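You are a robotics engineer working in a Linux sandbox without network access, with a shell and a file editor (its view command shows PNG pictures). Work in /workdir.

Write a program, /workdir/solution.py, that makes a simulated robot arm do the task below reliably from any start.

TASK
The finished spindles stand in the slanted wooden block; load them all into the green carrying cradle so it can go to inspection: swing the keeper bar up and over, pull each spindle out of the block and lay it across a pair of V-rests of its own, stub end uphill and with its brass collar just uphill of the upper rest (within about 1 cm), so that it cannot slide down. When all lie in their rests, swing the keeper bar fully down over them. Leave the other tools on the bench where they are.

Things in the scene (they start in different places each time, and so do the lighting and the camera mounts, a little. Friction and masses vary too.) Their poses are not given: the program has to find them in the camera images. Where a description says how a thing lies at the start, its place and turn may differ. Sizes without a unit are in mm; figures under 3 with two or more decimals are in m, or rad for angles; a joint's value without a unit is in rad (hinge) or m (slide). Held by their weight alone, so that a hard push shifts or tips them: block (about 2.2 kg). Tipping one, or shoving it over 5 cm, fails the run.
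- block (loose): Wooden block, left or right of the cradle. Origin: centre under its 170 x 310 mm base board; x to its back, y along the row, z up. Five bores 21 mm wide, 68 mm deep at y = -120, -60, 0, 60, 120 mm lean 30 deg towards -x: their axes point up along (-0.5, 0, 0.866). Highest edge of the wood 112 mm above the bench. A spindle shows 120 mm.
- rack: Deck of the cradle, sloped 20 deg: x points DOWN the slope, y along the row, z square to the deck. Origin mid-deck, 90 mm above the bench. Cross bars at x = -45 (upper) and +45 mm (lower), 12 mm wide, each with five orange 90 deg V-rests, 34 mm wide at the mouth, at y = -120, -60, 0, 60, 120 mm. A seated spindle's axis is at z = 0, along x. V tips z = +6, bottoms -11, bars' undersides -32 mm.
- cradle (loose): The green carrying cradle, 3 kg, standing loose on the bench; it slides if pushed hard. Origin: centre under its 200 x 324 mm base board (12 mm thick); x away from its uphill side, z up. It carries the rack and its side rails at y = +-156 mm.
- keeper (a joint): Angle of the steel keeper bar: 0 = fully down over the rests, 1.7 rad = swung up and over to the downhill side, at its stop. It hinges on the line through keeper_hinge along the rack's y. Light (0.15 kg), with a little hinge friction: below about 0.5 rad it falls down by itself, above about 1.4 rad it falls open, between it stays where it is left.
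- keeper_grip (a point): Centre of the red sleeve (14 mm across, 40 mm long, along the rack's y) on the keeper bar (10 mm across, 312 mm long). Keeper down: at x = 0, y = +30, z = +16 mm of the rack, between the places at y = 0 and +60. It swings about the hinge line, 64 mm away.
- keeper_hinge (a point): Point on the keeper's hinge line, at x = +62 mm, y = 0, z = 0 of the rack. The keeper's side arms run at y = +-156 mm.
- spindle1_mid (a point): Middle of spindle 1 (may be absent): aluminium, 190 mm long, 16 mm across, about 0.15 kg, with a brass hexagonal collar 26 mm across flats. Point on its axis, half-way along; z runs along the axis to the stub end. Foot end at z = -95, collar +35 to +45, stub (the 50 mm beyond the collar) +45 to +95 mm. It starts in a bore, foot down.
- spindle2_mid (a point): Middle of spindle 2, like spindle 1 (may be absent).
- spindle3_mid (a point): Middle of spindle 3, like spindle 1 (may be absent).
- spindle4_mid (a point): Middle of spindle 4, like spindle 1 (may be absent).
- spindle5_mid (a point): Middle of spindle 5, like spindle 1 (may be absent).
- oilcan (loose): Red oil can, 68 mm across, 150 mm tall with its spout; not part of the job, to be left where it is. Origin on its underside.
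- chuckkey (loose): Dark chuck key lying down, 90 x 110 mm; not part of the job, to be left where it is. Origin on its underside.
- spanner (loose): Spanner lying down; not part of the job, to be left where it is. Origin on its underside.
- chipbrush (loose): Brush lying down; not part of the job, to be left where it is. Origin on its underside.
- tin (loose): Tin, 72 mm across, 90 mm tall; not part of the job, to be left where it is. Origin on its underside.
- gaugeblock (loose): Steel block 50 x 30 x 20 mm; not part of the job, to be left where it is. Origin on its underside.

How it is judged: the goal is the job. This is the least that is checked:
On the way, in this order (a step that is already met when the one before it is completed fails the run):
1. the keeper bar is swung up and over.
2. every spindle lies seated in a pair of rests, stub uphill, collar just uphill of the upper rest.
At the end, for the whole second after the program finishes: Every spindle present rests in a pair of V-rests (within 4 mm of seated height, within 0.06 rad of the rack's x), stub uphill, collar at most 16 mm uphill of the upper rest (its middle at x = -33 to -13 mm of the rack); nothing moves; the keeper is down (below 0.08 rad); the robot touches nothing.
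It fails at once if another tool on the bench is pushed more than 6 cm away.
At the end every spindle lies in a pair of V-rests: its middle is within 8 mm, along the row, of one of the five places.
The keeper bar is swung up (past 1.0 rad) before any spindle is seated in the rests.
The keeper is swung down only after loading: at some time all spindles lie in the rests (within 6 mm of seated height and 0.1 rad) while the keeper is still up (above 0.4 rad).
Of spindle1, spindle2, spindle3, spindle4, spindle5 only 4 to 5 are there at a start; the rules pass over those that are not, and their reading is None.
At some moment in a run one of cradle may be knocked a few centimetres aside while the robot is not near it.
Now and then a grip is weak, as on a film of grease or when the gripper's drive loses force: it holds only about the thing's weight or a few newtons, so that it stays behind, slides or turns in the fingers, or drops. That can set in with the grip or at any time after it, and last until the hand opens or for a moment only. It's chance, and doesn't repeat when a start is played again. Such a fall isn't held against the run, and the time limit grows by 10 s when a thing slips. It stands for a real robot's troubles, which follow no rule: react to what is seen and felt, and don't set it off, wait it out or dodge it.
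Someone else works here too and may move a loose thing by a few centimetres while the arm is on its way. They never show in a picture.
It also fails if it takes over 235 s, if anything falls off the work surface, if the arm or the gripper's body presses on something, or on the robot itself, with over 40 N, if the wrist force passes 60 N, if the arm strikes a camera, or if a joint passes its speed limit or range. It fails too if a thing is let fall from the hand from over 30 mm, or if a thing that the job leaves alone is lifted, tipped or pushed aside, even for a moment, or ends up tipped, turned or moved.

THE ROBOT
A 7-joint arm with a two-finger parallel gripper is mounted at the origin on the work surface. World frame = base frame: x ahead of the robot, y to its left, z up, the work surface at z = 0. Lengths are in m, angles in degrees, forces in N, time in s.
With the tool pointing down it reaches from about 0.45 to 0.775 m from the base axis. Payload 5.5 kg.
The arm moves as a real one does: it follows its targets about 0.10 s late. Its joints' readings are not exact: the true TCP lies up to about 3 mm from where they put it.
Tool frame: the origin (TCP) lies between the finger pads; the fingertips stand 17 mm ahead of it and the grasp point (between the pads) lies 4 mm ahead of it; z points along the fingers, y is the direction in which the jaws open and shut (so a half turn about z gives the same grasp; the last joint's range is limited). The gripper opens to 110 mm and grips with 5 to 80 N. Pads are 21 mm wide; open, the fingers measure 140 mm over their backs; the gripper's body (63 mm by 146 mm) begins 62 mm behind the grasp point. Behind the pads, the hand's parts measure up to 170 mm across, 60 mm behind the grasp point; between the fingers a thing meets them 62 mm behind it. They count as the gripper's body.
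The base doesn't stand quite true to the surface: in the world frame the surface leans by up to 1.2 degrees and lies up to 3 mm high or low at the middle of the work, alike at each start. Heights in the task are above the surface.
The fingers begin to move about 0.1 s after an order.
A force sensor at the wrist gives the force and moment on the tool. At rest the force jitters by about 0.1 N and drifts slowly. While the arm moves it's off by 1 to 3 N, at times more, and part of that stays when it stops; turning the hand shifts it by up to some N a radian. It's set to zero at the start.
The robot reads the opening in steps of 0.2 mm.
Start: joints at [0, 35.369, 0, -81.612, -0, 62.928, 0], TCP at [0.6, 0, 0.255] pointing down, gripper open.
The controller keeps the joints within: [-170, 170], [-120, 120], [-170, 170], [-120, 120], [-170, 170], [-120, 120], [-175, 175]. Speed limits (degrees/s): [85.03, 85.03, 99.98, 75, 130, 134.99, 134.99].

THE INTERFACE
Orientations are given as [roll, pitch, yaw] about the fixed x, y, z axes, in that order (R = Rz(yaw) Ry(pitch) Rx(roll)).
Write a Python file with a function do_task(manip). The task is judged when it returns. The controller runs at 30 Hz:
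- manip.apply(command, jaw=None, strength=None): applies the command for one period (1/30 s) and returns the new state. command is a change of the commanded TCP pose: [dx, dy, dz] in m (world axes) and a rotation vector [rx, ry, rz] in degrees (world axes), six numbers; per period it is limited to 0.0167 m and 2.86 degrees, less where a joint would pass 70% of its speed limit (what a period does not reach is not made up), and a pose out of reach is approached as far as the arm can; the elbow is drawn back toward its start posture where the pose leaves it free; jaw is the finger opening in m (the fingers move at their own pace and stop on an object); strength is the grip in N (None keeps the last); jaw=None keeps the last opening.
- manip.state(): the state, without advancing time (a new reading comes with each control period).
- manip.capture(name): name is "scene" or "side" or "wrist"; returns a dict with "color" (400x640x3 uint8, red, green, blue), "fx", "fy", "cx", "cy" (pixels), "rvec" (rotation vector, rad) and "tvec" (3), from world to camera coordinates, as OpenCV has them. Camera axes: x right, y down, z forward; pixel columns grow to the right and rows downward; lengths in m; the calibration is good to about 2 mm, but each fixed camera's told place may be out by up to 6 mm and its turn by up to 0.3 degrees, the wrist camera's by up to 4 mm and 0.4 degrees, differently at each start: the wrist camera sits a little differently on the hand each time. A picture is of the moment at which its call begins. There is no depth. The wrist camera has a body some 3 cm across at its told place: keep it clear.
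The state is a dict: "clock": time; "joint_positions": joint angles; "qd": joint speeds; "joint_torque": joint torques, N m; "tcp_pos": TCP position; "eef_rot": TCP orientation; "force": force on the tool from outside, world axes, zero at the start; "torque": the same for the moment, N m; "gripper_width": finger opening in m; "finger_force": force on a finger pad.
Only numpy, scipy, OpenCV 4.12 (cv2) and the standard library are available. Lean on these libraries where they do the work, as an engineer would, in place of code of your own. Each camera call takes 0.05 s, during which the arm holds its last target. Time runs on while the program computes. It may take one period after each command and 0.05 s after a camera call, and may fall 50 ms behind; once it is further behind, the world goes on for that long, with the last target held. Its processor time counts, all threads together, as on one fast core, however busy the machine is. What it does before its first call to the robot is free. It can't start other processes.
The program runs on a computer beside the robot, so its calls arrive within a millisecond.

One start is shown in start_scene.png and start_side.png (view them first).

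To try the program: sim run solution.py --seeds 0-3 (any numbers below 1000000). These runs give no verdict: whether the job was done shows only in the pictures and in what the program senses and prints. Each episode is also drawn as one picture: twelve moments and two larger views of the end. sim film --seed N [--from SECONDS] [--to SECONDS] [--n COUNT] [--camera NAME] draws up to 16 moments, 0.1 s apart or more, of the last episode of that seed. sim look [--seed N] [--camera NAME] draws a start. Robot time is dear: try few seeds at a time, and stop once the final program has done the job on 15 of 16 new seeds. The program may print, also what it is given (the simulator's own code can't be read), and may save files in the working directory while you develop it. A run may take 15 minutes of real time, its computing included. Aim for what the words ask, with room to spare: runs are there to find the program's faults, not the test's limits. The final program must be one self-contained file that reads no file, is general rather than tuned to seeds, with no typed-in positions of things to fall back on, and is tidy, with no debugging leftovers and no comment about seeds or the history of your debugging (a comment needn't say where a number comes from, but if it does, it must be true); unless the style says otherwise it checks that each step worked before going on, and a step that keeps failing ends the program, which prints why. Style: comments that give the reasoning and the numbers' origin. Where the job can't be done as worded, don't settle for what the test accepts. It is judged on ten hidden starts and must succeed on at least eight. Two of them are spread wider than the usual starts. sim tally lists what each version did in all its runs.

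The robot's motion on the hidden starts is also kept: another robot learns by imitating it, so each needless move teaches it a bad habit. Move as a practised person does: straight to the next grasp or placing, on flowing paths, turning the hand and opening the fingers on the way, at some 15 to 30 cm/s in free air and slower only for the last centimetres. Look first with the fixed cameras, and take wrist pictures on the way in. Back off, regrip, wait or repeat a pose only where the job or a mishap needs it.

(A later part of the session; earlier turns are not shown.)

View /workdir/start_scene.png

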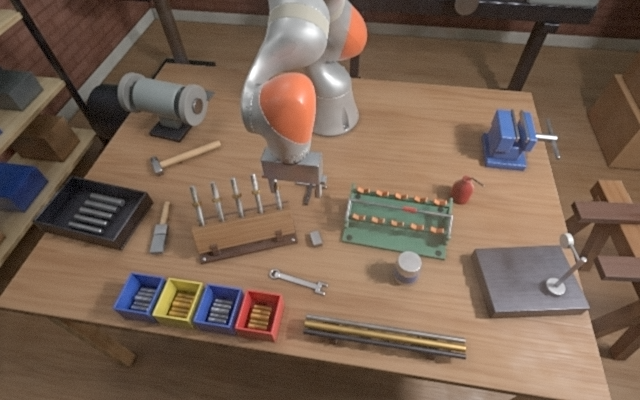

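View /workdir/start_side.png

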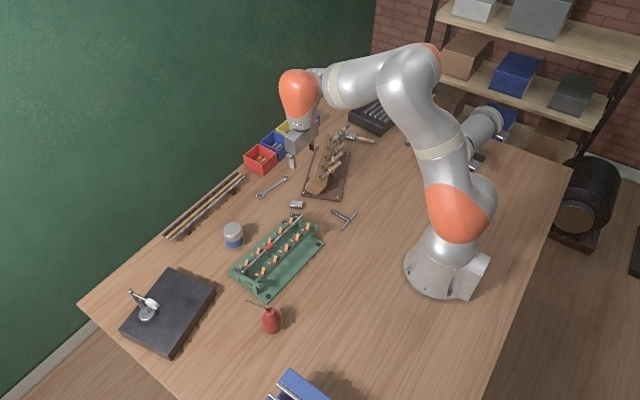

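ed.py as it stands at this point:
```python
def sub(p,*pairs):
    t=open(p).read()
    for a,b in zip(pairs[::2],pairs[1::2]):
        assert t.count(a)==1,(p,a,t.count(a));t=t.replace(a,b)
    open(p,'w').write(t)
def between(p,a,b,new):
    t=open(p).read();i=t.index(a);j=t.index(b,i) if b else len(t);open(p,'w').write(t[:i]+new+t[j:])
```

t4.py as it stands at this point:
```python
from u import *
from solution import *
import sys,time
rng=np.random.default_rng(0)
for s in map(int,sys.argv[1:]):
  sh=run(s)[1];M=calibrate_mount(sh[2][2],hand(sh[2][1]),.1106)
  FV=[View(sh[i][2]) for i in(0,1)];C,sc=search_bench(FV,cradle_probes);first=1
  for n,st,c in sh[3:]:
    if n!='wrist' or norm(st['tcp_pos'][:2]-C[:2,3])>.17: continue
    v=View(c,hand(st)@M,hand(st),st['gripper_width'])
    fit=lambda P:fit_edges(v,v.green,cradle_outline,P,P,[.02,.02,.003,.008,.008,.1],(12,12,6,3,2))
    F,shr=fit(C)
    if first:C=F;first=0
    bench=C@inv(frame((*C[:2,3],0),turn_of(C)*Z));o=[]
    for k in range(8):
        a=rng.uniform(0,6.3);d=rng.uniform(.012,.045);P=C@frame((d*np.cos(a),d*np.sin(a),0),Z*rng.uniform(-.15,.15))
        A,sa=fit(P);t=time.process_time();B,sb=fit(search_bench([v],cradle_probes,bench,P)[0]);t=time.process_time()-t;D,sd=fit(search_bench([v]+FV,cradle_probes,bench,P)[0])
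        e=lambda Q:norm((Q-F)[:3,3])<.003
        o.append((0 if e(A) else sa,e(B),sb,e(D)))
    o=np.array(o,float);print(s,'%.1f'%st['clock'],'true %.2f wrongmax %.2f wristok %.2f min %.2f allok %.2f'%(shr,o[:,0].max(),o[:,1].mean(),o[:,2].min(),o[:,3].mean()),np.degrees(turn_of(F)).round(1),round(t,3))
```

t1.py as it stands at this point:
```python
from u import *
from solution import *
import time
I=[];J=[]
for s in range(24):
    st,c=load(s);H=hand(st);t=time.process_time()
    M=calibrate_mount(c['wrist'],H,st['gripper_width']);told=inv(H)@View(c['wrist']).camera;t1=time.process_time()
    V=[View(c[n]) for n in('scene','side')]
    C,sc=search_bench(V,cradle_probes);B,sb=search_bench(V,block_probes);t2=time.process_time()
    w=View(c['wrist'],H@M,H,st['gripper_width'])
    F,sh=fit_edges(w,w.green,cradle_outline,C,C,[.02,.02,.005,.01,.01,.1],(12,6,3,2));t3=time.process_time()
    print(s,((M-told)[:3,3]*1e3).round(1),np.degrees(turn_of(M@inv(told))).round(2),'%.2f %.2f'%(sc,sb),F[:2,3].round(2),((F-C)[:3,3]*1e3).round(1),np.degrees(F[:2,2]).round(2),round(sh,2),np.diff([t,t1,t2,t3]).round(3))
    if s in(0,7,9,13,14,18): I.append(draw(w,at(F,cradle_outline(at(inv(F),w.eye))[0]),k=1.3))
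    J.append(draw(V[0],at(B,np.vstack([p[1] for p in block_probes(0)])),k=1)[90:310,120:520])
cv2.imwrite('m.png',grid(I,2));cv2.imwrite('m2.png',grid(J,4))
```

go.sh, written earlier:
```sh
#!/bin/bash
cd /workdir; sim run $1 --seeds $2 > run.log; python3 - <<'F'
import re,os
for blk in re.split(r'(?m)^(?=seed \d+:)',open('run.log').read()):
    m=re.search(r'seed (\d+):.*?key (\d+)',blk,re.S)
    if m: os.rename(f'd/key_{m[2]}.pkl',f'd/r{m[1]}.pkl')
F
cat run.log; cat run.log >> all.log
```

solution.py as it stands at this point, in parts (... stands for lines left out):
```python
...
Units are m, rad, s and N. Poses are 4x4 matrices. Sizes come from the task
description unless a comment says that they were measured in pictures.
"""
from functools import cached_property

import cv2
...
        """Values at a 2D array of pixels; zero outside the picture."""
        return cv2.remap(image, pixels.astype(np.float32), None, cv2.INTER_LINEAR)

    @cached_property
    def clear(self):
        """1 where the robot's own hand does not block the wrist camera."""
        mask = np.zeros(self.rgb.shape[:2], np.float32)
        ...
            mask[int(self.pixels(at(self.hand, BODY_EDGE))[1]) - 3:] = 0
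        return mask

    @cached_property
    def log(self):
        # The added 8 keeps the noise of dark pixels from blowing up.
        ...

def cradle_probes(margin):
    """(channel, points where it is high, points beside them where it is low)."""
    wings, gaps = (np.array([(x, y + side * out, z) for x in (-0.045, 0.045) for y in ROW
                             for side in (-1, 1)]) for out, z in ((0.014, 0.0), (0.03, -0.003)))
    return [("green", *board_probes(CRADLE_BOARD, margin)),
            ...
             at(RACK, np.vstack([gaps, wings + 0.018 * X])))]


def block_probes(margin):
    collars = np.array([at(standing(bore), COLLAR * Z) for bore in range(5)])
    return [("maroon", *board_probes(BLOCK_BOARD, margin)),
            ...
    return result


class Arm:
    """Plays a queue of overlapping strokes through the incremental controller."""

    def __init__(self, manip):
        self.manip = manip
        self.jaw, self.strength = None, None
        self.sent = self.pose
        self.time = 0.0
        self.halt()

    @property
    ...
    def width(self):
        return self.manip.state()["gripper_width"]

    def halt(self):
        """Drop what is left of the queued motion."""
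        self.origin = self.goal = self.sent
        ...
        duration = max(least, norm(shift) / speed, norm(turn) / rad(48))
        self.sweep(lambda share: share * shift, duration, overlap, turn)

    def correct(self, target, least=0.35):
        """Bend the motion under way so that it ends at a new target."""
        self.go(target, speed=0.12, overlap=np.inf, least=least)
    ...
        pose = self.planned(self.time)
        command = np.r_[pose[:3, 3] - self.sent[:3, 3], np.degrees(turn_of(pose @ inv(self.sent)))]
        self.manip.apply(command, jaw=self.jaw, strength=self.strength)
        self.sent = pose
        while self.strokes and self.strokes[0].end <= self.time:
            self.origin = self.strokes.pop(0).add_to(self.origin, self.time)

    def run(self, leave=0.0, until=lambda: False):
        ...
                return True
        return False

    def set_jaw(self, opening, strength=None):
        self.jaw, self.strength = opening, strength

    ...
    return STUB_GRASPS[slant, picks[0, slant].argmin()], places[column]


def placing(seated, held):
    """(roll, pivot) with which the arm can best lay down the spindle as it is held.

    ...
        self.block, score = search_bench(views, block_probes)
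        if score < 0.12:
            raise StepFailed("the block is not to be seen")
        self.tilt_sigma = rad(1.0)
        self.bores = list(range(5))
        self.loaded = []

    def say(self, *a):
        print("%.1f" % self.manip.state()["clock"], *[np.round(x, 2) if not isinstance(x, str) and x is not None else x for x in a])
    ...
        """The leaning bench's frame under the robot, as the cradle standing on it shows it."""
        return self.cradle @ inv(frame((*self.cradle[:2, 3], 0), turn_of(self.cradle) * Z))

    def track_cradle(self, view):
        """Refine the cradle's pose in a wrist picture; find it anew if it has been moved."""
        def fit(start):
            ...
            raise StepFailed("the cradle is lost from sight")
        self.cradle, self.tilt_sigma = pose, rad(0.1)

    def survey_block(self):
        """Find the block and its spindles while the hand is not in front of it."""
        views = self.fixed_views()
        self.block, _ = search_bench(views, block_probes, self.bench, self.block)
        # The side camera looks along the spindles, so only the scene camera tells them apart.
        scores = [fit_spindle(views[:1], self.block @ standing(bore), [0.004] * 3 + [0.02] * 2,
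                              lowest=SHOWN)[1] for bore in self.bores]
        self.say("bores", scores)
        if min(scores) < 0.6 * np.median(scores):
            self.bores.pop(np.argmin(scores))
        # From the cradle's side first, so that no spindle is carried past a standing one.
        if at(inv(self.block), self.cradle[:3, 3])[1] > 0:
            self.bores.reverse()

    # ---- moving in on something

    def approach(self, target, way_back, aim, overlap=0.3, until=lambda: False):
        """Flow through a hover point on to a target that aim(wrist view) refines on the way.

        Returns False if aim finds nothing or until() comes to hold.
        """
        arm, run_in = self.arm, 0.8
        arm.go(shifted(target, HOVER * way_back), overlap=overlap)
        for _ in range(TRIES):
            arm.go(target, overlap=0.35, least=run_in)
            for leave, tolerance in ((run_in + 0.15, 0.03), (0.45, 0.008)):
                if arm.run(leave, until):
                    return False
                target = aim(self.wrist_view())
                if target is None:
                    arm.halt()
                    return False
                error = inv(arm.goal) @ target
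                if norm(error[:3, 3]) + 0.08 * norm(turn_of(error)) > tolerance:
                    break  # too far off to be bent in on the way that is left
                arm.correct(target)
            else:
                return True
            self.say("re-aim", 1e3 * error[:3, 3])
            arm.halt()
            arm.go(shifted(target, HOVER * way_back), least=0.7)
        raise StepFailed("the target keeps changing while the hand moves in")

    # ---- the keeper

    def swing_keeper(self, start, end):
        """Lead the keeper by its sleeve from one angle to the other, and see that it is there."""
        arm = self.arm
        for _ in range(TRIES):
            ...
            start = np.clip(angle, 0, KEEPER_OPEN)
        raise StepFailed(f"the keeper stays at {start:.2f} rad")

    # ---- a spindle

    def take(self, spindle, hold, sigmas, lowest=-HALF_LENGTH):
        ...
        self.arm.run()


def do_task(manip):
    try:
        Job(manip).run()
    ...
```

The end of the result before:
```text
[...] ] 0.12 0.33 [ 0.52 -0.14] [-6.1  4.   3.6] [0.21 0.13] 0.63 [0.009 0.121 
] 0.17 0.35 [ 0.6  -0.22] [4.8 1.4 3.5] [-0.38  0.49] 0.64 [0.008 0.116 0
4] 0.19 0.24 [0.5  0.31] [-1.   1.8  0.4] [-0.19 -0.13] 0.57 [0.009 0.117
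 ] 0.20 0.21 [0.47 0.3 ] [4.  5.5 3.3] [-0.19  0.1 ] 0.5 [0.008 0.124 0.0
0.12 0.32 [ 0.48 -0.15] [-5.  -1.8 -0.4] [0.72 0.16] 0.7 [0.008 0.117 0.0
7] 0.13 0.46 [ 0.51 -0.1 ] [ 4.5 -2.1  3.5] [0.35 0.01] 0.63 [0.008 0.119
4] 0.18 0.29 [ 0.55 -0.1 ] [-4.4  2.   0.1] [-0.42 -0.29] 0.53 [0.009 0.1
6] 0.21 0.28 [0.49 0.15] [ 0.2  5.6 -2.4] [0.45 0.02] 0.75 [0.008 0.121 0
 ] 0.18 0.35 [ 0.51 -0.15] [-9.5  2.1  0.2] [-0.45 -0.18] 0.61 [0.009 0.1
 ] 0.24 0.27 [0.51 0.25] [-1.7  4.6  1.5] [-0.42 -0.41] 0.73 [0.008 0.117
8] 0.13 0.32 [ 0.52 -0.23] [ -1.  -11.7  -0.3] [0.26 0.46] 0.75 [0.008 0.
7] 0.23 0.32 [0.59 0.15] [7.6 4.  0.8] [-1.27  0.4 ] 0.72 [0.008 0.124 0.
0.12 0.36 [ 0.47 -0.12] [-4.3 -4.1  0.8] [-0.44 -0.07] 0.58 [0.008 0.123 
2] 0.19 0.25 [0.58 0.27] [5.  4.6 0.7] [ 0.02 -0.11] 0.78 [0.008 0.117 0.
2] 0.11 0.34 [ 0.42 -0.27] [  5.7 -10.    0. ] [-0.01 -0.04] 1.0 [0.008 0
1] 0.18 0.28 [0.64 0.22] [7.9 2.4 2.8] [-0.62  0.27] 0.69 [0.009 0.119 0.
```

```bash
cd /workdir; python3 - <<'E'
from ed import *
between('src/c_fix.py','    wings, gaps =','def block_probes','''    rests = np.array([(x, y, -0.003) for x in (-0.045, 0.045) for y in ROW])
    on = np.vstack([rests - 0.011 * Y, rests + 0.011 * Y])
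    beside = np.vstack([rests - 0.03 * Y, rests + 0.03 * Y, on + 0.018 * X])
    return [("green", *board_probes(CRADLE_BOARD, margin)),
            ("green", at(RACK, beside), at(RACK, np.vstack([on, on])))]


''')
between('src/b_view.py','    @cached_property\n    def orange','    @cached_property\n    def grey','')

# ---- arm
sub('src/e_arm.py','''        self.sent = self.pose
        self.time''','''        self.sent = self.pose
        self.recent = deque([self.sent], maxlen=7)
        self.time''','''        self.sent = pose
''','''        self.sent = pose
        self.recent.append(pose)
''','''    def halt(self):''','''    @property
    def squeeze(self):
        return self.manip.state()["finger_force"]

    def halt(self):''','''    def set_jaw(''','''    def astray(self):
        """Whether the hand is off the path just sent, as after the controller cut a command."""
        errors = inv(self.pose) @ np.array(self.recent)
        return min(mismatch(error) for error in errors) > 0.009

    def settle(self):
        """Stop, and go on from where the hand really is."""
        self.halt()
        for _ in range(self.recent.maxlen):
            self.tick()
        if mismatch(inv(self.pose) @ self.sent) > 0.003:
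            self.sent = self.pose
            self.halt()

    def set_jaw(''','class Arm:','''def mismatch(error):
    """A pose error as one length: its shift plus what its turn does 8 cm away."""
    return norm(error[:3, 3]) + 0.08 * norm(turn_of(error))


class Arm:''')
between('src/e_arm.py','    def go(','    def correct','''    def go(self, target, speed=0.2, overlap=0.0, least=0.3, bow=np.zeros(3)):
        """Queue a stroke, straight but for a bow. speed is its mean; the peak is 1.57 times that."""
        shift, turn = target[:3, 3] - self.goal[:3, 3], turn_of(target @ inv(self.goal))
        duration = max(least, norm(shift) / speed, norm(turn) / rad(48))
        self.sweep(lambda share: share * (shift + 4 * (1 - share) * bow), duration, overlap, turn)

    def travel(self, target, overlap):
        """Queue a long move that keeps within the joints' ranges."""
        spins = joints_for(np.array([self.goal, target]))[:, -1]
        if abs(spins[1] - spins[0]) > rad(130):
            # The shortest turn might run the last joint into its stop: pass its middle value.
            middle = (self.goal[:3, 3] + target[:3, 3]) / 2
            yaw = np.arctan2(middle[1], middle[0]) - spins.mean()
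            lean = min(rad([0, 10, -10, 20, -20]), key=lambda lean: strain(
                frame((norm(middle[:2]), 0, middle[2]), (np.pi + lean) * Y)))
            self.go(moved(frame(middle, yaw * Z) @ frame(turn=np.pi * Y), 0,
                          lean * unit(np.cross(Z, middle))), overlap=overlap)
            overlap = 0.6
        middle = moved(self.goal, (target - self.goal)[:3, 3] / 2, turn_of(target @ inv(self.goal)) / 2)
        # A straight line can pass too near the base for the elbow.
        bows = np.outer(np.arange(0, 0.11, 0.02), unit(middle[:3, 3] * (1, 1, 0)))
        bow = min(bows, key=lambda bow: strain(shifted(middle, bow)) + 5 * norm(bow))
        self.go(target, overlap=overlap, least=0.7, bow=bow)

''')
sub('src/a_base.py','from functools import cached_property','from collections import deque\nfrom functools import cached_property\nfrom itertools import combinations, product')

open('src/d_spindle.py','a').write('''def slipped_pose(views, guess, station):
    """Best match among the ways a held spindle can go: sliding out and sagging foot down."""
    slides, sags = lattice((0.014, 0.7), (0.02, 0.8), (0.002, 0.05)).T
    axes = np.c_[np.sin(sags), 0 * sags, np.cos(sags)] @ guess[:3, :3].T
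    mids = at(guess, station * Z) - (station + slides)[:, None] * axes
    scores = spindle_scores(views[0], mids, axes)
    for view in views[1:]:
        # A fixed camera may be a centimetre out, but it shows the angle better than the wrist's.
        offsets = lattice(0, (0.008, 0.008), (0.004, 0.004)) @ view.camera[:3, :2].T
        scores += np.max([spindle_scores(view, mids + offset, axes) for offset in offsets], 0)
    best = scores.argmax()
    return fit_spindle(views[:1], frame_along(mids[best], axes[best], guess[:3, 1]),
                       [0.003, 0.001, 0.003, 0.01, 0.02], station + slides[best])


def collar_rays(view, ignore):
    """Lines of sight to patches of brass as big as a collar could be, outside ignore."""
    _, _, stats, centres = cv2.connectedComponentsWithStats(
        np.uint8((view.brass * view.clear > 0.3) & ~ignore))
    rays = unit(np.c_[centres, np.ones(len(centres))] @ inv(view.projection[:, :3]).T)
    reach = view.eye[2] / np.maximum(-rays[:, 2], 0.1)
    size = np.sqrt(stats[:, cv2.CC_STAT_AREA]) * reach / view.focal
    return rays[(size > 0.006) & (size < 0.05)]


DIRECTIONS = np.array([(np.cos(a) * np.cos(e), np.sin(a) * np.cos(e), np.sin(e))
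                       for e in rad(np.arange(-72, 73, 8)) for a in rad(np.arange(0, 360, 4))])


def find_stray(views, ignores, known):
    """The likeliest spindle that is not one of the known ones: (pose, score) or None.

    Collars are placed where two cameras' lines of sight meet, or else on the bench.
    """
    rays = [(view, ray) for view, ignore in zip(views, ignores) for ray in collar_rays(view, ignore)]
    sightings = [[(view, view.eye + ray * (0.014 - view.eye[2]) / ray[2])] for view, ray in rays]
    for (one, ray_one), (two, ray_two) in combinations(rays, 2):
        if one is not two:
            depths = np.linalg.lstsq(np.c_[ray_one, -ray_two], two.eye - one.eye, rcond=None)[0]
            sightings.append([(one, one.eye + depths[0] * ray_one),
                              (two, two.eye + depths[1] * ray_two)])
    found = []
    for sighting in sightings:
        collar = np.mean([point for _, point in sighting], axis=0)
        if (norm(sighting[0][1] - collar) > 0.009 or not -0.01 < collar[2] < 0.2
                or not 0.2 < norm(collar[:2]) < 0.9
                or any(norm(at(pose, COLLAR * Z) - collar) < 0.018 for pose in known)):
            continue
        axes = DIRECTIONS if len(sighting) > 1 else DIRECTIONS[DIRECTIONS[:, 2] == 0]
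        lowest_end = collar[2] - COLLAR * axes[:, 2] - HALF_LENGTH * abs(axes[:, 2])
        axes = axes[lowest_end > min(collar[2], 0) - 0.001]
        scores = sum(spindle_scores(view, point - COLLAR * axes, axes) for view, point in sighting)
        axis = axes[scores.argmax()]
        pose = frame_along(collar - COLLAR * axis, axis, np.cross(axis, Z))
        found.append((pose, scores.max()))
    return max(found, key=lambda result: result[1], default=None)


''')
between('src/f_plan.py','def placing(',None,'''def slant_of(held):
    return np.arctan2(held[0, 2], -held[2, 2])


def hand_at_seat(seated, held, slant, roll):
    """The hand's pose once the spindle is seated and has pivoted to that slant."""
    station = station_of(held) * Z
    return (seated @ frame(station, roll * Z) @ frame(turn=(slant - slant_of(held)) * Y)
            @ frame(-station) @ inv(held))


def placing(seated, held):
    """(slant, roll) with which the arm can best lay down the spindle as it is held.

    If that is more slant than it is held with, it arrives too steep, lands on the lower rest
    and pivots between the pads while the stub is lowered, which takes about 5 N.
    """
    pivots = rad(np.arange(0, 101, 5)) if station_of(held) > COLLAR else [0]
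    pivots, rolls = np.transpose([(pivot, roll) for pivot in pivots
                                  for roll in (ROLLS if pivot < rad(14) else [0])])
    options = np.c_[slant_of(held) + pivots, rolls]
    hands = np.array([hand_at_seat(seated, held, *option) for option in options])
    leaning = np.maximum(np.arccos(-hands[:, 2, 2]) - rad(28), 0)  # keeps the body over the tools
    return options[np.argmin(strain(hands) + 2 * rolls ** 2 + 2 * pivots + 10 * leaning)]


def pivot_lift(station, angle):
    """Offset of the pads from their seated place while the spindle is angle too steep.

    The shaft then lies on the lower rest's far edge, at station -71 mm. The steeper it is, the
    more overhang and room it is given, since its angle is only known to a few degrees.
    """
    sin, cos = np.sin(angle), np.cos(angle)
    lever = station + 0.071
    return ((lever - 0.02 * sin) * np.array([sin, 0, cos]) - lever * Z
            + 0.018 * sin ** 2 * np.array([cos, 0, -sin]))


# ---------------------------------------------------------------- picking up a fallen spindle

def obstacles(bench, block, cradle, spindles):
    """Boxes (pose, half sizes) around what a hand near a fallen spindle could hit."""
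    bar = sleeve(KEEPER_OPEN) * (1, 0, 1)
    boxes = [(bench @ frame(-Z), (3, 3, 1)),
             (block @ frame(BLOCK_BOARD[2] * Z), BLOCK_BOARD),
             (block @ frame(BORE_MOUTH - 0.042 * BORE_AXIS, rad(-30) * Y), (0.028, 0.148, 0.042)),
             (cradle @ frame(CRADLE_BOARD[2] * Z), CRADLE_BOARD),
             (cradle @ frame(bar), (0.007, 0.16, 0.007))]
    for side in (-1, 1):
        boxes += [(cradle @ RACK @ frame((side * 0.045, 0, -0.014)), (0.006, 0.156, 0.018)),
                  (cradle @ RACK @ frame((0, side * 0.156, -0.024)), (0.075, 0.006, 0.01)),
                  (cradle @ RACK @ frame((0.074, side * 0.156, 0.025)), (0.017, 0.008, 0.035)),
                  (cradle @ frame((0, side * 0.156, 0.03)), (0.06, 0.006, 0.03))]
    return boxes + [(pose, (0.01, 0.01, HALF_LENGTH)) for pose in spindles]


def clearance(poses, points, boxes):
    """For each pose, how far the points carried by it stay from the boxes."""
    poses = np.asarray(poses)
    world = np.float32(points @ poses[:, :3, :3].transpose(0, 2, 1) + poses[:, None, :3, 3])
    gaps = []
    for pose, half in boxes:
        x, y, z = cv2.split(abs(cv2.transform(world, inv(pose)[:3])))
        gaps.append(np.maximum(np.maximum(x - half[0], y - half[1]), z - half[2]).min(1))
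    return np.min(gaps, axis=0)


NARROW = 0.032  # opening for a fallen spindle, which may lie close beside something
HAND_POINTS = np.vstack([
    list(product((-0.0105, 0, 0.0105), np.outer((-1, 1), (NARROW / 2, NARROW / 2 + 0.015)).flat,
                 np.linspace(-0.05, 0.017, 7))),                  # fingers
    lattice((0, 0, -0.083), (0.032, 0.085, 0.025), (0.032, 0.017, 0.05)),  # body
    lattice((-0.066, 0, -0.12), [0.025] * 3, [0.05] * 3)])       # wrist camera, with a margin
AXIS_POINTS = np.outer(np.linspace(-HALF_LENGTH, HALF_LENGTH, 20), Z)


def plan_rescue(spindle, seated, boxes):
    """(hold, room): a grasp from which a fallen spindle can go straight into its rests.

    That is by the stub, or by the part of the shaft that ends up between the cross bars. The
    jaws may stand a little askew, which they put right as they close, to spare the last joint.
    """
    options = np.array(list(product(
        (STUB, 0.082, -0.012, -0.03), rad([75, 90, 60, 105, 45]), rad([0, -15, 15, -30, 30]),
        rad([0, -12, 12]), (0, 0.004, 0.007))))
    station, slant, roll, skew, shallow = options.T
    holds = np.array([grasp(*option[:3]) @ frame(-option[4] * Z, option[3] * Z) for option in options])
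    hands = spindle @ holds
    room = np.min([clearance(hands @ frame(-back * Z), HAND_POINTS, boxes) for back in (0, 0.04)], 0)
    laid = {key: strain(seated @ grasp(*key)) for key in set(zip(station, slant))}
    put = np.array([laid[key] for key in zip(station, slant)])
    by_stub = station > COLLAR
    costs = (strain(hands) + strain(hands @ frame(-HOVER * Z))
             + np.where(by_stub & (slant < rad(80)), np.minimum(put, 0.5), put)
             + ~by_stub * (0.5 + 5 * (slant < rad(70))) + 0.2 * (station > STUB)
             + (slant - rad(75)) ** 2 + 2 * roll ** 2 + 10 * skew ** 2 + 40 * shallow
             + 600 * np.maximum(0.002 - room, 0) + 30 * np.maximum(0.008 - room, 0))
    return holds[costs.argmin()], room[costs.argmin()]


def way_clear(spindle, boxes):
    """The level shift, if any, that gets a fallen spindle out from under something."""
    shifts = [length * np.array([np.cos(a), np.sin(a), 0])
              for length in (0, 0.03, 0.06, 0.1, 0.15) for a in rad(np.arange(0, 360, 20))]

    def cost(shift):
        way = [share * shift + 0.004 * Z for share in np.linspace(0.1, 1, 10)]
        way += [shift + height * Z for height in np.arange(0.015, 0.15, 0.012)]
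        room = clearance([shifted(spindle, step) for step in way], AXIS_POINTS, boxes)
        return 30 * np.maximum(0.004 - room[0 if shift.any() else 10:], 0).sum() + norm(shift)

    return shifts[0] if cost(shifts[0]) < 0.03 else min(shifts, key=cost)


''')

J='src/g_job.py'
sub(J,'''        self.tilt_sigma = rad(1.0)
        self.bores = list(range(5))
        self.loaded = []
''','''        self.clutter = [self.other_brass(view) for view in views]
        self.normals = [Z]  # the bench's normal, as each picture of the cradle gave it
        self.bores = []     # with a spindle still in them, in the order of work
        self.loaded = []    # places with a seated spindle
        self.strays = 0     # spindles that are in neither
        self.block_sure = False
''')
between(J,'    def track_cradle','    def survey_block','''    def other_brass(self, view):
        """Mask of what looks like brass at the start without being a collar."""
        mask = cv2.dilate(np.uint8(view.brass > 0.25), np.ones((5, 5), np.uint8))
        ends = view.pixels([at(standing(bore), COLLAR * Z) for bore in (0, 4)], self.block)
        return cv2.line(mask, *ends.astype(int), 0, 20) > 0

    def known_spindles(self):
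        return ([self.block @ standing(bore) for bore in self.bores]
                + [self.cradle @ seat(place) for place in self.loaded])

    def track_cradle(self, view):
        """Refine the cradle's pose in a wrist picture; find it anew if it has been moved."""
        level = frame_along(self.cradle[:3, 3], np.mean(self.normals, 0), self.cradle[:3, 1])

        def fit(start):
            sigmas = [0.02, 0.02, 0.003, 0.008, 0.008, 0.1]
            return fit_edges(view, view.green, cradle_outline, start, start, sigmas, (12, 12, 6, 3, 2))

        def search(views):
            return fit(search_bench(views, cradle_probes, self.bench, level)[0])

        pose, share = fit(level)
        other, other_share = search([view])
        s0 = share
        # The wrist camera alone can take one pair of rests for the next; the fixed ones cannot.
        x, y, _ = at(inv(pose), other[:3, 3])
        if share < 0.33 or (other_share > share and np.hypot(x, (y + 0.03) % 0.06 - 0.03) > 0.004):
            pose, share = max((pose, share), search([view] + self.fixed_views()),
                              key=lambda result: result[1])
            self.say("  CRADLE-SEARCH", s0, other_share, share)
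        if norm((pose - self.cradle)[:3, 3]) > .004 or share < .42: self.say("  cradle", 1e3 * (pose - self.cradle)[:3, 3], np.degrees(turn_of(pose)), share)
        if share < 0.22:
            raise StepFailed("the cradle is lost from sight")
        self.normals.append(pose[:3, 2])
        # The lean is best known from all pictures together, the rack's place from this one.
        rack = frame_along(at(pose, RACK[:3, 3]), np.mean(self.normals[1:], 0), pose[:3, 1])
        self.cradle = rack @ frame(-RACK[:3, 3])

''')
between(J,'        # The side camera looks along','        # From the cradle','''        # The side camera looks along the spindles, so only the scene camera tells them apart.
        scores = [fit_spindle(views[:1], self.block @ standing(bore), [0.004] * 3 + [0.02] * 2,
                              lowest=SHOWN)[1] for bore in range(5)]
        self.say("bores", scores)
        self.bores = list(range(5))
        if min(scores) < 0.6 * np.median(scores):  # at most one is absent
            self.bores.remove(np.argmin(scores))
''')
between(J,'    # ---- moving in','    # ---- the keeper','''    # ---- moving in on something

    def approach(self, target, way_back, aim, overlap=0.3, until=lambda: False):
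        """Flow through target + way_back on to a target that aim(wrist view) refines on the way.

        The last few centimetres are left queued. Returns False, with the arm stopped, if aim
        gives None or until() comes to hold.
        """
        arm, run_in = self.arm, 0.85
        for _ in range(TRIES):
            arm.travel(shifted(target, way_back), overlap)
            arm.go(target, overlap=0.35, least=run_in)
            for leave, tolerance in ((run_in + 0.1, 0.04), (0.45, 0.009)):
                target = None if arm.run(leave, until) else aim(self.wrist_view())
                if target is None:
                    arm.halt()
                    return False
                if mismatch(inv(arm.goal) @ target) > tolerance or arm.astray():
                    break  # too far off to be bent in on the way that is left
                arm.correct(target)
            else:
                return True
            self.say("RE-AIM", 1e3 * mismatch(inv(arm.goal) @ target), arm.astray() * 1)
            arm.settle()
        raise StepFailed("the hand cannot be brought to its target")

    def rise(self, height):
        """Queue a straight lift to that height, unless the hand is there already."""
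        if height > self.arm.goal[2, 3]:
            self.arm.go(shifted(self.arm.goal, (height - self.arm.goal[2, 3]) * Z),
                        speed=0.15, overlap=0.2, least=0.6)

''')
between(J,'    # ---- a spindle','def do_task','''    # ---- out of the block

    def close_on(self, spindle):
        """Finish the run in and grip. Returns the spindle's pose in the hand, or None."""
        arm = self.arm
        free = arm.force
        arm.run(leave=0.06, until=lambda: norm(arm.force - free) > BUMP)
        width = arm.grip(GRIP)
        if norm(arm.force) > 5: self.say("  grip", width * 1e3, arm.force)
        if abs(width - 2 * SHAFT_RADIUS) > 0.003:
            return None
        return in_jaws(inv(arm.pose) @ spindle)

    def reach_for_bore(self, bore, hold):
        """Move in on the spindle in a bore. Returns its pose, or None if the bore is empty."""
        views, spindle = [], self.block @ standing(bore)

        def fit():
            guess = self.block @ standing(bore)
            found, score = fit_spindle(views[-2:], guess, [0.005, 0.006, 0.006, 0.02, 0.01],
                                       lowest=SHOWN)
            return found, score, at(found, COLLAR * Z) - at(guess, COLLAR * Z)

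        def aim(view):
            nonlocal spindle, views
            if not view.shows(at(spindle, np.outer((0, COLLAR, 0.07), Z))):
                return spindle @ hold
            views.append(view)
            spindle, score, offset = fit()
            if score < SEEN + 0.1 or norm(offset) > (0.009 if self.block_sure else 0.015):
                self.say("  BLOCK-SEARCH", 1e3 * offset, score)
                self.block, _ = search_bench([view] + self.fixed_views(), block_probes,
                                             self.bench, self.block)
                views = [view]
                spindle, score, offset = fit()
            if score < .62 or norm(offset) > .005: self.say("  spindle", 1e3 * offset, score)
            if score < SEEN:
                return None
            self.block, self.block_sure = shifted(self.block, offset), True
            return spindle @ hold

        self.arm.set_jaw(OPENING)
        target = spindle @ hold
        return spindle if self.approach(target, -HOVER * target[:3, 2], aim) else None

    def empty_handed(self):
        return self.arm.width < 0.012

    def slipped(self, view, held):
        """Whether the picture shows the spindle to have slid or sagged in the fingers."""
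        guess, station = view.hand @ held, station_of(held)
        near, score = fit_spindle([view], guess, [0.002, 0.001, 0.002, 0.01, 0.01], station)
        far, far_score = slipped_pose([view], guess, station)
        E = inv(guess) @ near; F = inv(guess) @ far
        if far_score > score + .07 or score < .55 or abs(E[2, 3]) > .002: self.say("  held", 1e3 * (at(E, station * Z) - station * Z), score, "|", 1e3 * (at(F, station * Z) - station * Z), np.degrees(turn_of(F)), far_score)
        return far_score > score + 0.12 or abs(at(inv(guess), near[:3, 3])[2]) > 0.003

    def measure_hold(self, held):
        """The spindle's pose in the hand after a slip, from all three cameras."""
        view = self.wrist_view()
        found, score = slipped_pose([view] + self.fixed_views(), view.hand @ held, station_of(held))
        held = in_jaws(inv(view.hand) @ found)
        self.say("  MEASURED", 1e3 * station_of(held), np.degrees(slant_of(held)), np.degrees(np.arcsin(found[2, 2])), score, self.arm.squeeze)
        return held

    def pull(self, spindle):
        """Grip a standing spindle and draw it out. Returns its pose in the hand, or None."""
        arm = self.arm
        start, out = arm.goal, self.block[:3, :3] @ PULL_AXIS

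        def trouble():
            return arm.squeeze < GRIP / 2 or norm(arm.force) > 20

        for _ in range(TRIES):
            held = self.close_on(spindle)
            if held is None:
                return None
            arm.go(shifted(start, PULL * out), least=1.1)
            # The picture is taken with the foot still in the bore; the carry may start once it is out.
            if not (arm.run(0.6, trouble) or self.slipped(self.wrist_view(), held)
                    or arm.run(0.38, trouble)):
                return held
            print("The spindle slipped or stuck while being drawn.")
            arm.settle()
            if not self.empty_handed():
                held = self.measure_hold(held)
                drawn = ((arm.pose @ held) - spindle)[:3, 3] @ out
                self.say("drawn", drawn * 1e3)
                if drawn > 0.064 and not self.empty_handed():
                    return held
                # Still guided by the bore: let it down again and take a fresh grip.
                free = arm.force
                arm.go(shifted(arm.goal, -max(drawn, 0) * out), speed=0.08)
                arm.run(until=lambda: (arm.force - free) @ out > 6)
            arm.release(OPENING)
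            arm.go(start, speed=0.1, least=0.4)
        raise StepFailed("a spindle does not come out of its bore")

    # ---- into the cradle

    def carry(self, held, place):
        """Bring the spindle to just over its rests. Returns (held, slant, roll), or None if lost."""
        arm = self.arm

        def target():
            seated = self.cradle @ seat(place)
            lift = pivot_lift(station_of(held), slant - slant_of(held))
            offset = seated[:3, :3] @ (at(frame(turn=roll * Z), lift) + LANDING * X)
            return shifted(hand_at_seat(seated, held, slant, roll), offset)

        def aim(view):
            if self.slipped(view, held):
                return None
            self.track_cradle(view)
            return target()

        def trouble():
            return (self.empty_handed() or arm.squeeze < squeeze / 2
                    or norm(arm.force) > BUMP + 2)

        for _ in range(TRIES + 2):
            squeeze = arm.squeeze
            slant, roll = placing(self.cradle @ seat(place), held)
            hover = max(HOVER, CLEAR - at(target() @ held, FOOT)[2])
            if self.approach(target(), hover * Z, aim, 0.38, trouble):
                return held, slant, roll
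            print("The spindle slipped on the way.")
            self.say("slip", arm.squeeze, arm.width * 1e3, arm.force)
            arm.settle()
            if not self.empty_handed():
                held = self.measure_hold(held)
            if self.empty_handed():
                return None
            self.rise(arm.goal[2, 3] + CLEAR - at(arm.goal @ held, FOOT)[2])
        raise StepFailed("a spindle keeps shifting in the fingers")

    def lay(self, held, place):
        """Carry the spindle to a place, set it down by feel and see whether it is seated."""
        arm = self.arm
        carried = self.carry(held, place)
        if carried is None:
            return False
        held, slant, roll = carried
        seated = self.cradle @ seat(place)
        up, rolled = seated[:3, 0], (seated @ frame(turn=roll * Z))[:3, :3]
        station, pivot = station_of(held), slant - slant_of(held)
        if pivot > 0.01:
            arm.sweep(lambda share: rolled @ (pivot_lift(station, (1 - share) * pivot)
                                              - pivot_lift(station, pivot)), 0.4 + 1.5 * pivot, 0.2)
        arm.go(shifted(arm.goal, -2 * LANDING * up), overlap=0.22, least=0.6)
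        arm.run(0.5, lambda: norm(arm.force) > 20)
        free = arm.force
        touched = arm.run(until=lambda: (arm.force - free) @ up > 3.5)
        d = at(inv(seated) @ arm.pose @ held, station * Z) - station * Z
        arm.release(OPENING)
        arm.go(arm.goal @ frame(-0.06 * Z), least=0.55)
        arm.run(leave=0.3)
        self.say("lay", place, np.degrees([slant, roll, pivot]), touched * 1, 1e3 * d)
        return self.is_seated([self.wrist_view()], place)

    def is_seated(self, views, place):
        """Whether a spindle lies true in a place, with its collar within 1 cm of the upper rest."""
        seated = self.cradle @ seat(place)
        found, score = fit_spindle(views, seated, [0.002, 0.002, 0.005, 0.02, 0.01])
        error = inv(seated) @ found
        _, aside, uphill = error[:3, 3]
        self.say("  seated", 1e3 * error[:3, 3], np.degrees(turn_of(error)), score)
        return score > SEEN and abs(aside) < 0.005 and -0.01 < uphill < 0.005 and abs(error[1, 2]) < 0.05

    # ---- after a fall

    def look_down_on(self, point):
        """Wrist picture of a point from 35 cm or more above the bench."""
        arm, outward = self.arm, unit(point * (1, 1, 0))
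        poses = [frame_along(point, -Z - np.tan(lean) * outward, np.cross(Z, outward))
                 @ frame((0.02, 0, -(0.25 - point[2]) / np.cos(lean)))
                 for lean in rad([0, -10, 10, -20, 20, -30, 30])]
        self.rise(0.23)
        arm.travel(min(poses, key=lambda pose: max(strain(pose), 0.3)), 0.3)
        arm.run()
        return self.wrist_view()

    def locate_stray(self):
        """Find a spindle that is neither in a bore nor seated, changing viewpoint if need be."""
        viewpoints = [None, self.cradle[:3, 3], self.block[:3, 3]]
        wrong = []
        for viewpoint in viewpoints * 2:
            view = self.wrist_view() if viewpoint is None else self.look_down_on(viewpoint)
            sighting = find_stray([view] + self.fixed_views(), [np.False_] + self.clutter,
                                  self.known_spindles() + wrong)
            if sighting is not None: self.say("SIGHTED", 1e3 * sighting[0][:3, 3], sighting[0][:3, 2], sighting[1])
            if sighting is None or sighting[1] < 0.25:
                continue
            guess = sighting[0]
            spindle, score = fit_spindle([self.look_down_on(guess[:3, 3])], guess,
                                         [0.005, 0.007, 0.007, 0.07, 0.05])
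            self.say("  closer", 1e3 * spindle[:3, 3], spindle[:3, 2], score)
            if score > PARTLY_SEEN:
                return frame_along(spindle[:3, 3], spindle[:3, 2], np.cross(spindle[:3, 2], Z))
            wrong.append(guess)
        raise StepFailed("a fallen spindle is nowhere to be seen")

    def rescue(self):
        """Pick up a stray spindle and lay it in a free place. Returns that place, or None."""
        arm = self.arm
        arm.set_jaw(NARROW)
        spindle, views = self.locate_stray(), []
        place = min(self.free_places(), key=lambda place: norm(
            (self.cradle @ seat(place) - spindle)[:3, 3]))
        if mismatch(inv(self.cradle @ seat(place)) @ spindle) < 0.02:
            view = self.wrist_view()
            self.track_cradle(view)
            if self.is_seated([view], place):
                return place
        boxes = obstacles(self.bench, self.block, self.cradle, self.known_spindles())
        hold, room = plan_rescue(spindle, self.cradle @ seat(place), boxes)
        self.say("  rescue", 1e3 * station_of(inv(hold)), np.degrees(slant_of(inv(hold))), 1e3 * room, np.degrees(joints_for(spindle @ hold)))
        if room < -0.008:
            raise StepFailed("a fallen spindle lies where the fingers cannot get at it")

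        def aim(view):
            nonlocal spindle
            views.append(view)
            spindle, score = fit_spindle(views[-2:], spindle, [0.003, 0.003, 0.003, 0.03, 0.03])
            self.say("  stray", 1e3 * spindle[:3, 3], spindle[:3, 2], score)
            return spindle @ hold if score > PARTLY_SEEN else None

        target = spindle @ hold
        if not self.approach(target, -HOVER * target[:3, 2], aim):
            return None
        held = self.close_on(spindle)
        if held is None:
            arm.release(max(NARROW, arm.width + 0.008))
            arm.go(arm.goal @ frame(-HOVER * Z))
            arm.run()
            return None
        shift = way_clear(spindle, boxes)
        if shift.any():
            arm.go(shifted(arm.goal, shift + 0.004 * Z), speed=0.1)
        self.rise(0.24 + arm.goal[2, 3] - at(arm.goal @ held, [FOOT, -FOOT])[:, 2].min())
        if arm.run(0.38, lambda: self.empty_handed() or norm(arm.force) > 25):
            arm.release(NARROW)
            return None
        return place if self.lay(held, place) else None

    def recheck_rack(self):
        """A falling spindle may have knocked others out of their rests."""
        view = self.look_down_on(self.cradle[:3, 3])
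        self.track_cradle(view)
        seated = [place for place in self.loaded if self.is_seated([view], place)]
        self.strays += len(self.loaded) - len(seated)
        self.loaded = seated

    def gather_strays(self):
        for _ in range(2 * TRIES):
            place = self.rescue()
            if place is not None:
                self.loaded.append(place)
                self.strays -= 1
                self.recheck_rack()
            if not self.strays:
                return
        raise StepFailed("a fallen spindle could not be put into its rests")

    # ---- all together

    def free_places(self):
        return [place for place in range(5) if place not in self.loaded]

    def load_next(self):
        hold, place = plan_transfer(self.block, self.bores, self.cradle, self.free_places())
        self.say("bore", self.bores[0], np.degrees(np.arccos(-hold[2, 2])), np.degrees(np.arcsin(hold[0, 1])))
        spindle = self.reach_for_bore(self.bores.pop(0), hold)
        if spindle is None:
            if len(self.bores) + len(self.loaded) < 4:
                raise StepFailed("a spindle is missing from its bore")
            return
        held = self.pull(spindle)
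        if held is not None and self.lay(held, place):
            self.loaded.append(place)
        else:
            print("A spindle has not reached its rests; looking for it.")
            self.strays += 1
            self.gather_strays()

    def run(self):
        self.swing_keeper(0.0, KEEPER_OPEN - 0.08)  # from there it sinks on to its stop
        self.survey_block()
        while self.bores:
            self.load_next()
        self.swing_keeper(KEEPER_OPEN, 0.02)
        self.arm.run()
        print(f"Loaded {len(self.loaded)} spindles and closed the keeper.")


''')
sub(J,'SHOWN = ','''PARTLY_SEEN = 0.33
BUMP = 8.0         # well above the 3 N that the force sensor is off by in motion
LANDING = 0.004    # the last bit of a placing, which is done by feel
CLEAR = 0.155      # height that clears the open keeper and the stubs of seated spindles
FOOT = -HALF_LENGTH * Z
SHOWN = ''')
sub('src/b_view.py','''    @cached_property
    def log(''','''    def shows(self, points):
        return self.sample(self.clear, self.pixels(points)[None]).min() > 0.99

    @cached_property
    def log(''')
E
cat src/*.py > solution.py; OMP_NUM_THREADS=1 python3 t4.py 0 | cut -c1-70;OMP_NUM_THREADS=1 python3 t1.py | cut -c34-80;  ./go.sh dev.py 22,8,5,23
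```

```text
0 1.8 true 0.58 wrongmax 0.09 wristok 1.00 min 0.50 allok 1.00 [ 0.1 -
0 2.3 true 0.66 wrongmax 0.49 wristok 0.00 min 0.58 allok 1.00 [ 0.  -
0 4.8 true 0.45 wrongmax 0.29 wristok 0.75 min 0.30 allok 1.00 [ 0.1 -
0 9.6 true 0.52 wrongmax 0.12 wristok 1.00 min 0.49 allok 1.00 [-0.  -
0 10.1 true 0.57 wrongmax 0.15 wristok 1.00 min 0.55 allok 1.00 [-0.3 
0 11.1 true 0.64 wrongmax 0.11 wristok 1.00 min 0.62 allok 1.00 [ 0.  
0 16.8 true 0.55 wrongmax 0.19 wristok 1.00 min 0.53 allok 1.00 [-0.1 
0 17.4 true 0.54 wrongmax 0.10 wristok 1.00 min 0.51 allok 1.00 [ 0.  
0 18.9 true 0.54 wrongmax 0.22 wristok 1.00 min 0.53 allok 1.00 [-0.1 
0 24.4 true 0.59 wrongmax 0.13 wristok 0.38 min 0.37 allok 1.00 [-0.1 
0 25.0 true 0.50 wrongmax 0.16 wristok 0.25 min 0.37 allok 1.00 [ 0.1 
0 26.6 true 0.54 wrongmax 0.24 wristok 1.00 min 0.49 allok 1.00 [-0.1 
0 32.5 true 0.50 wrongmax 0.34 wristok 0.12 min 0.41 allok 1.00 [ 0.  
0 33.0 true 0.53 wrongmax 0.40 wristok 0.88 min 0.41 allok 1.00 [ 0.1 
0 34.9 true 0.53 wrongmax 0.44 wristok 0.00 min 0.43 allok 1.00 [-0.  
0 36.3 true 0.53 wrongmax 0.28 wristok 0.62 min 0.49 allok 1.00 [ 0.1 
0 36.9 true 0.49 wrongmax 0.21 wristok 0.00 min 0.36 allok 1.00 [ 0.1 
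0 39.5 true 0.64 wrongmax 0.18 wristok 0.12 min 0.57 allok 1.00 [-0.  
2] 0.50 0.33 [0.5  0.13] [ 5.4 -0.8  1.1] [-0.1
0.02] 0.46 0.28 [ 0.51 -0.23] [-0.5 -1.7  2.5] 
0.13] 0.49 0.30 [0.48 0.15] [-0.7 -3.9  0.1] [0
1] 0.62 0.35 [0.55 0.33] [-2.7  2.5  1.4] [-0.6
4] 0.51 0.25 [0.51 0.29] [ 5.7  1.3 -2.4] [ 0.0
0.01] 0.36 0.25 [ 0.42 -0.21] [-3.9  3.5 -1.5] 
0.11] 0.53 0.24 [0.61 0.26] [-0.3  0.7  2.1] [-
0.1 ] 0.44 0.24 [0.64 0.13] [ 5.5 -2.7  2.7] [-
0.1 ] 0.35 0.33 [ 0.52 -0.14] [-3.6  6.   3.6] 
0.  ] 0.48 0.35 [ 0.6  -0.22] [ 2.3 -8.1  3.2] 
 0.04] 0.51 0.24 [0.5  0.31] [-1.1 -4.9 -0.1] [
-0.1 ] 0.54 0.21 [0.47 0.28] [-0.9  2.5 -0.4] [
21] 0.40 0.32 [ 0.48 -0.15] [-3.5  3.2 -0.4] [0
-0.07] 0.43 0.46 [ 0.51 -0.1 ] [4.6 0.4 4. ] [ 
 0.04] 0.45 0.29 [ 0.55 -0.1 ] [-3.  -6.4  0.2]
-0.06] 0.54 0.28 [0.49 0.15] [ 0.4 -0.6 -2.1] [
-0.1 ] 0.47 0.35 [ 0.51 -0.16] [-4.  -5.  -0.7]
-0.1 ] 0.60 0.27 [0.51 0.25] [0.8 0.4 1.3] [-0.
-0.18] 0.46 0.32 [ 0.52 -0.23] [-3.  -4.9  0.9]
-0.07] 0.55 0.32 [0.59 0.15] [ 4.5 -3.   1.1] [
02] 0.39 0.36 [ 0.47 -0.12] [-6.9 -7.2 -2.1] [-
-0.02] 0.51 0.25 [0.58 0.27] [ 2.5 -0.9  0.7] [
-0.12] 0.34 0.34 [ 0.42 -0.27] [ 3.2 -8.   0. ]
-0.21] 0.51 0.28 [0.64 0.22] [ 1.4 -3.1  2.7] [
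seed 22: stopped at 9.32 s: the force at the wrist passed 60 N (9.32 s, 0.23 s of it while the program computed)
  peaks (forces smoothed over 0.04 s; joint_speed as a share of its limit): {'wrist_N': 114.51, 'joint_speed': 0.59}
  printed:
    key 81626436
seed 8: stopped at 8.94 s: the force at the wrist passed 60 N (8.94 s, 0.23 s of it while the program computed)
  peaks (forces smoothed over 0.04 s; joint_speed as a share of its limit): {'wrist_N': 81.52, 'joint_speed': 0.59}; upsets: ['cradle was moved 16 mm at 8.7 s']
  printed:
    key 83263983
seed 5: stopped at 9.37 s: the force at the wrist passed 60 N (9.37 s, 0.24 s of it while the program computed)
  peaks (forces smoothed over 0.04 s; joint_speed as a share of its limit): {'wrist_N': 86.8, 'joint_speed': 0.59}
  printed:
    key 86984960
seed 23: stopped at 9.17 s: the force at the wrist passed 60 N (9.17 s, 0.25 s of it while the program computed)
  peaks (forces smoothed over 0.04 s; joint_speed as a share of its limit): {'wrist_N': 119.09, 'joint_speed': 0.69}; upsets: ['cradle was moved 27 mm at 8.1 s']
  printed:
    key 81286349
seed 5 drawn, picture: /workdir/pics/film_44_5.png
seed 8 drawn, picture: /workdir/pics/film_44_8.png
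seed 22 drawn, picture: /workdir/pics/film_44_22.png
seed 23 drawn, picture: /workdir/pics/film_44_23.png
4 run
```

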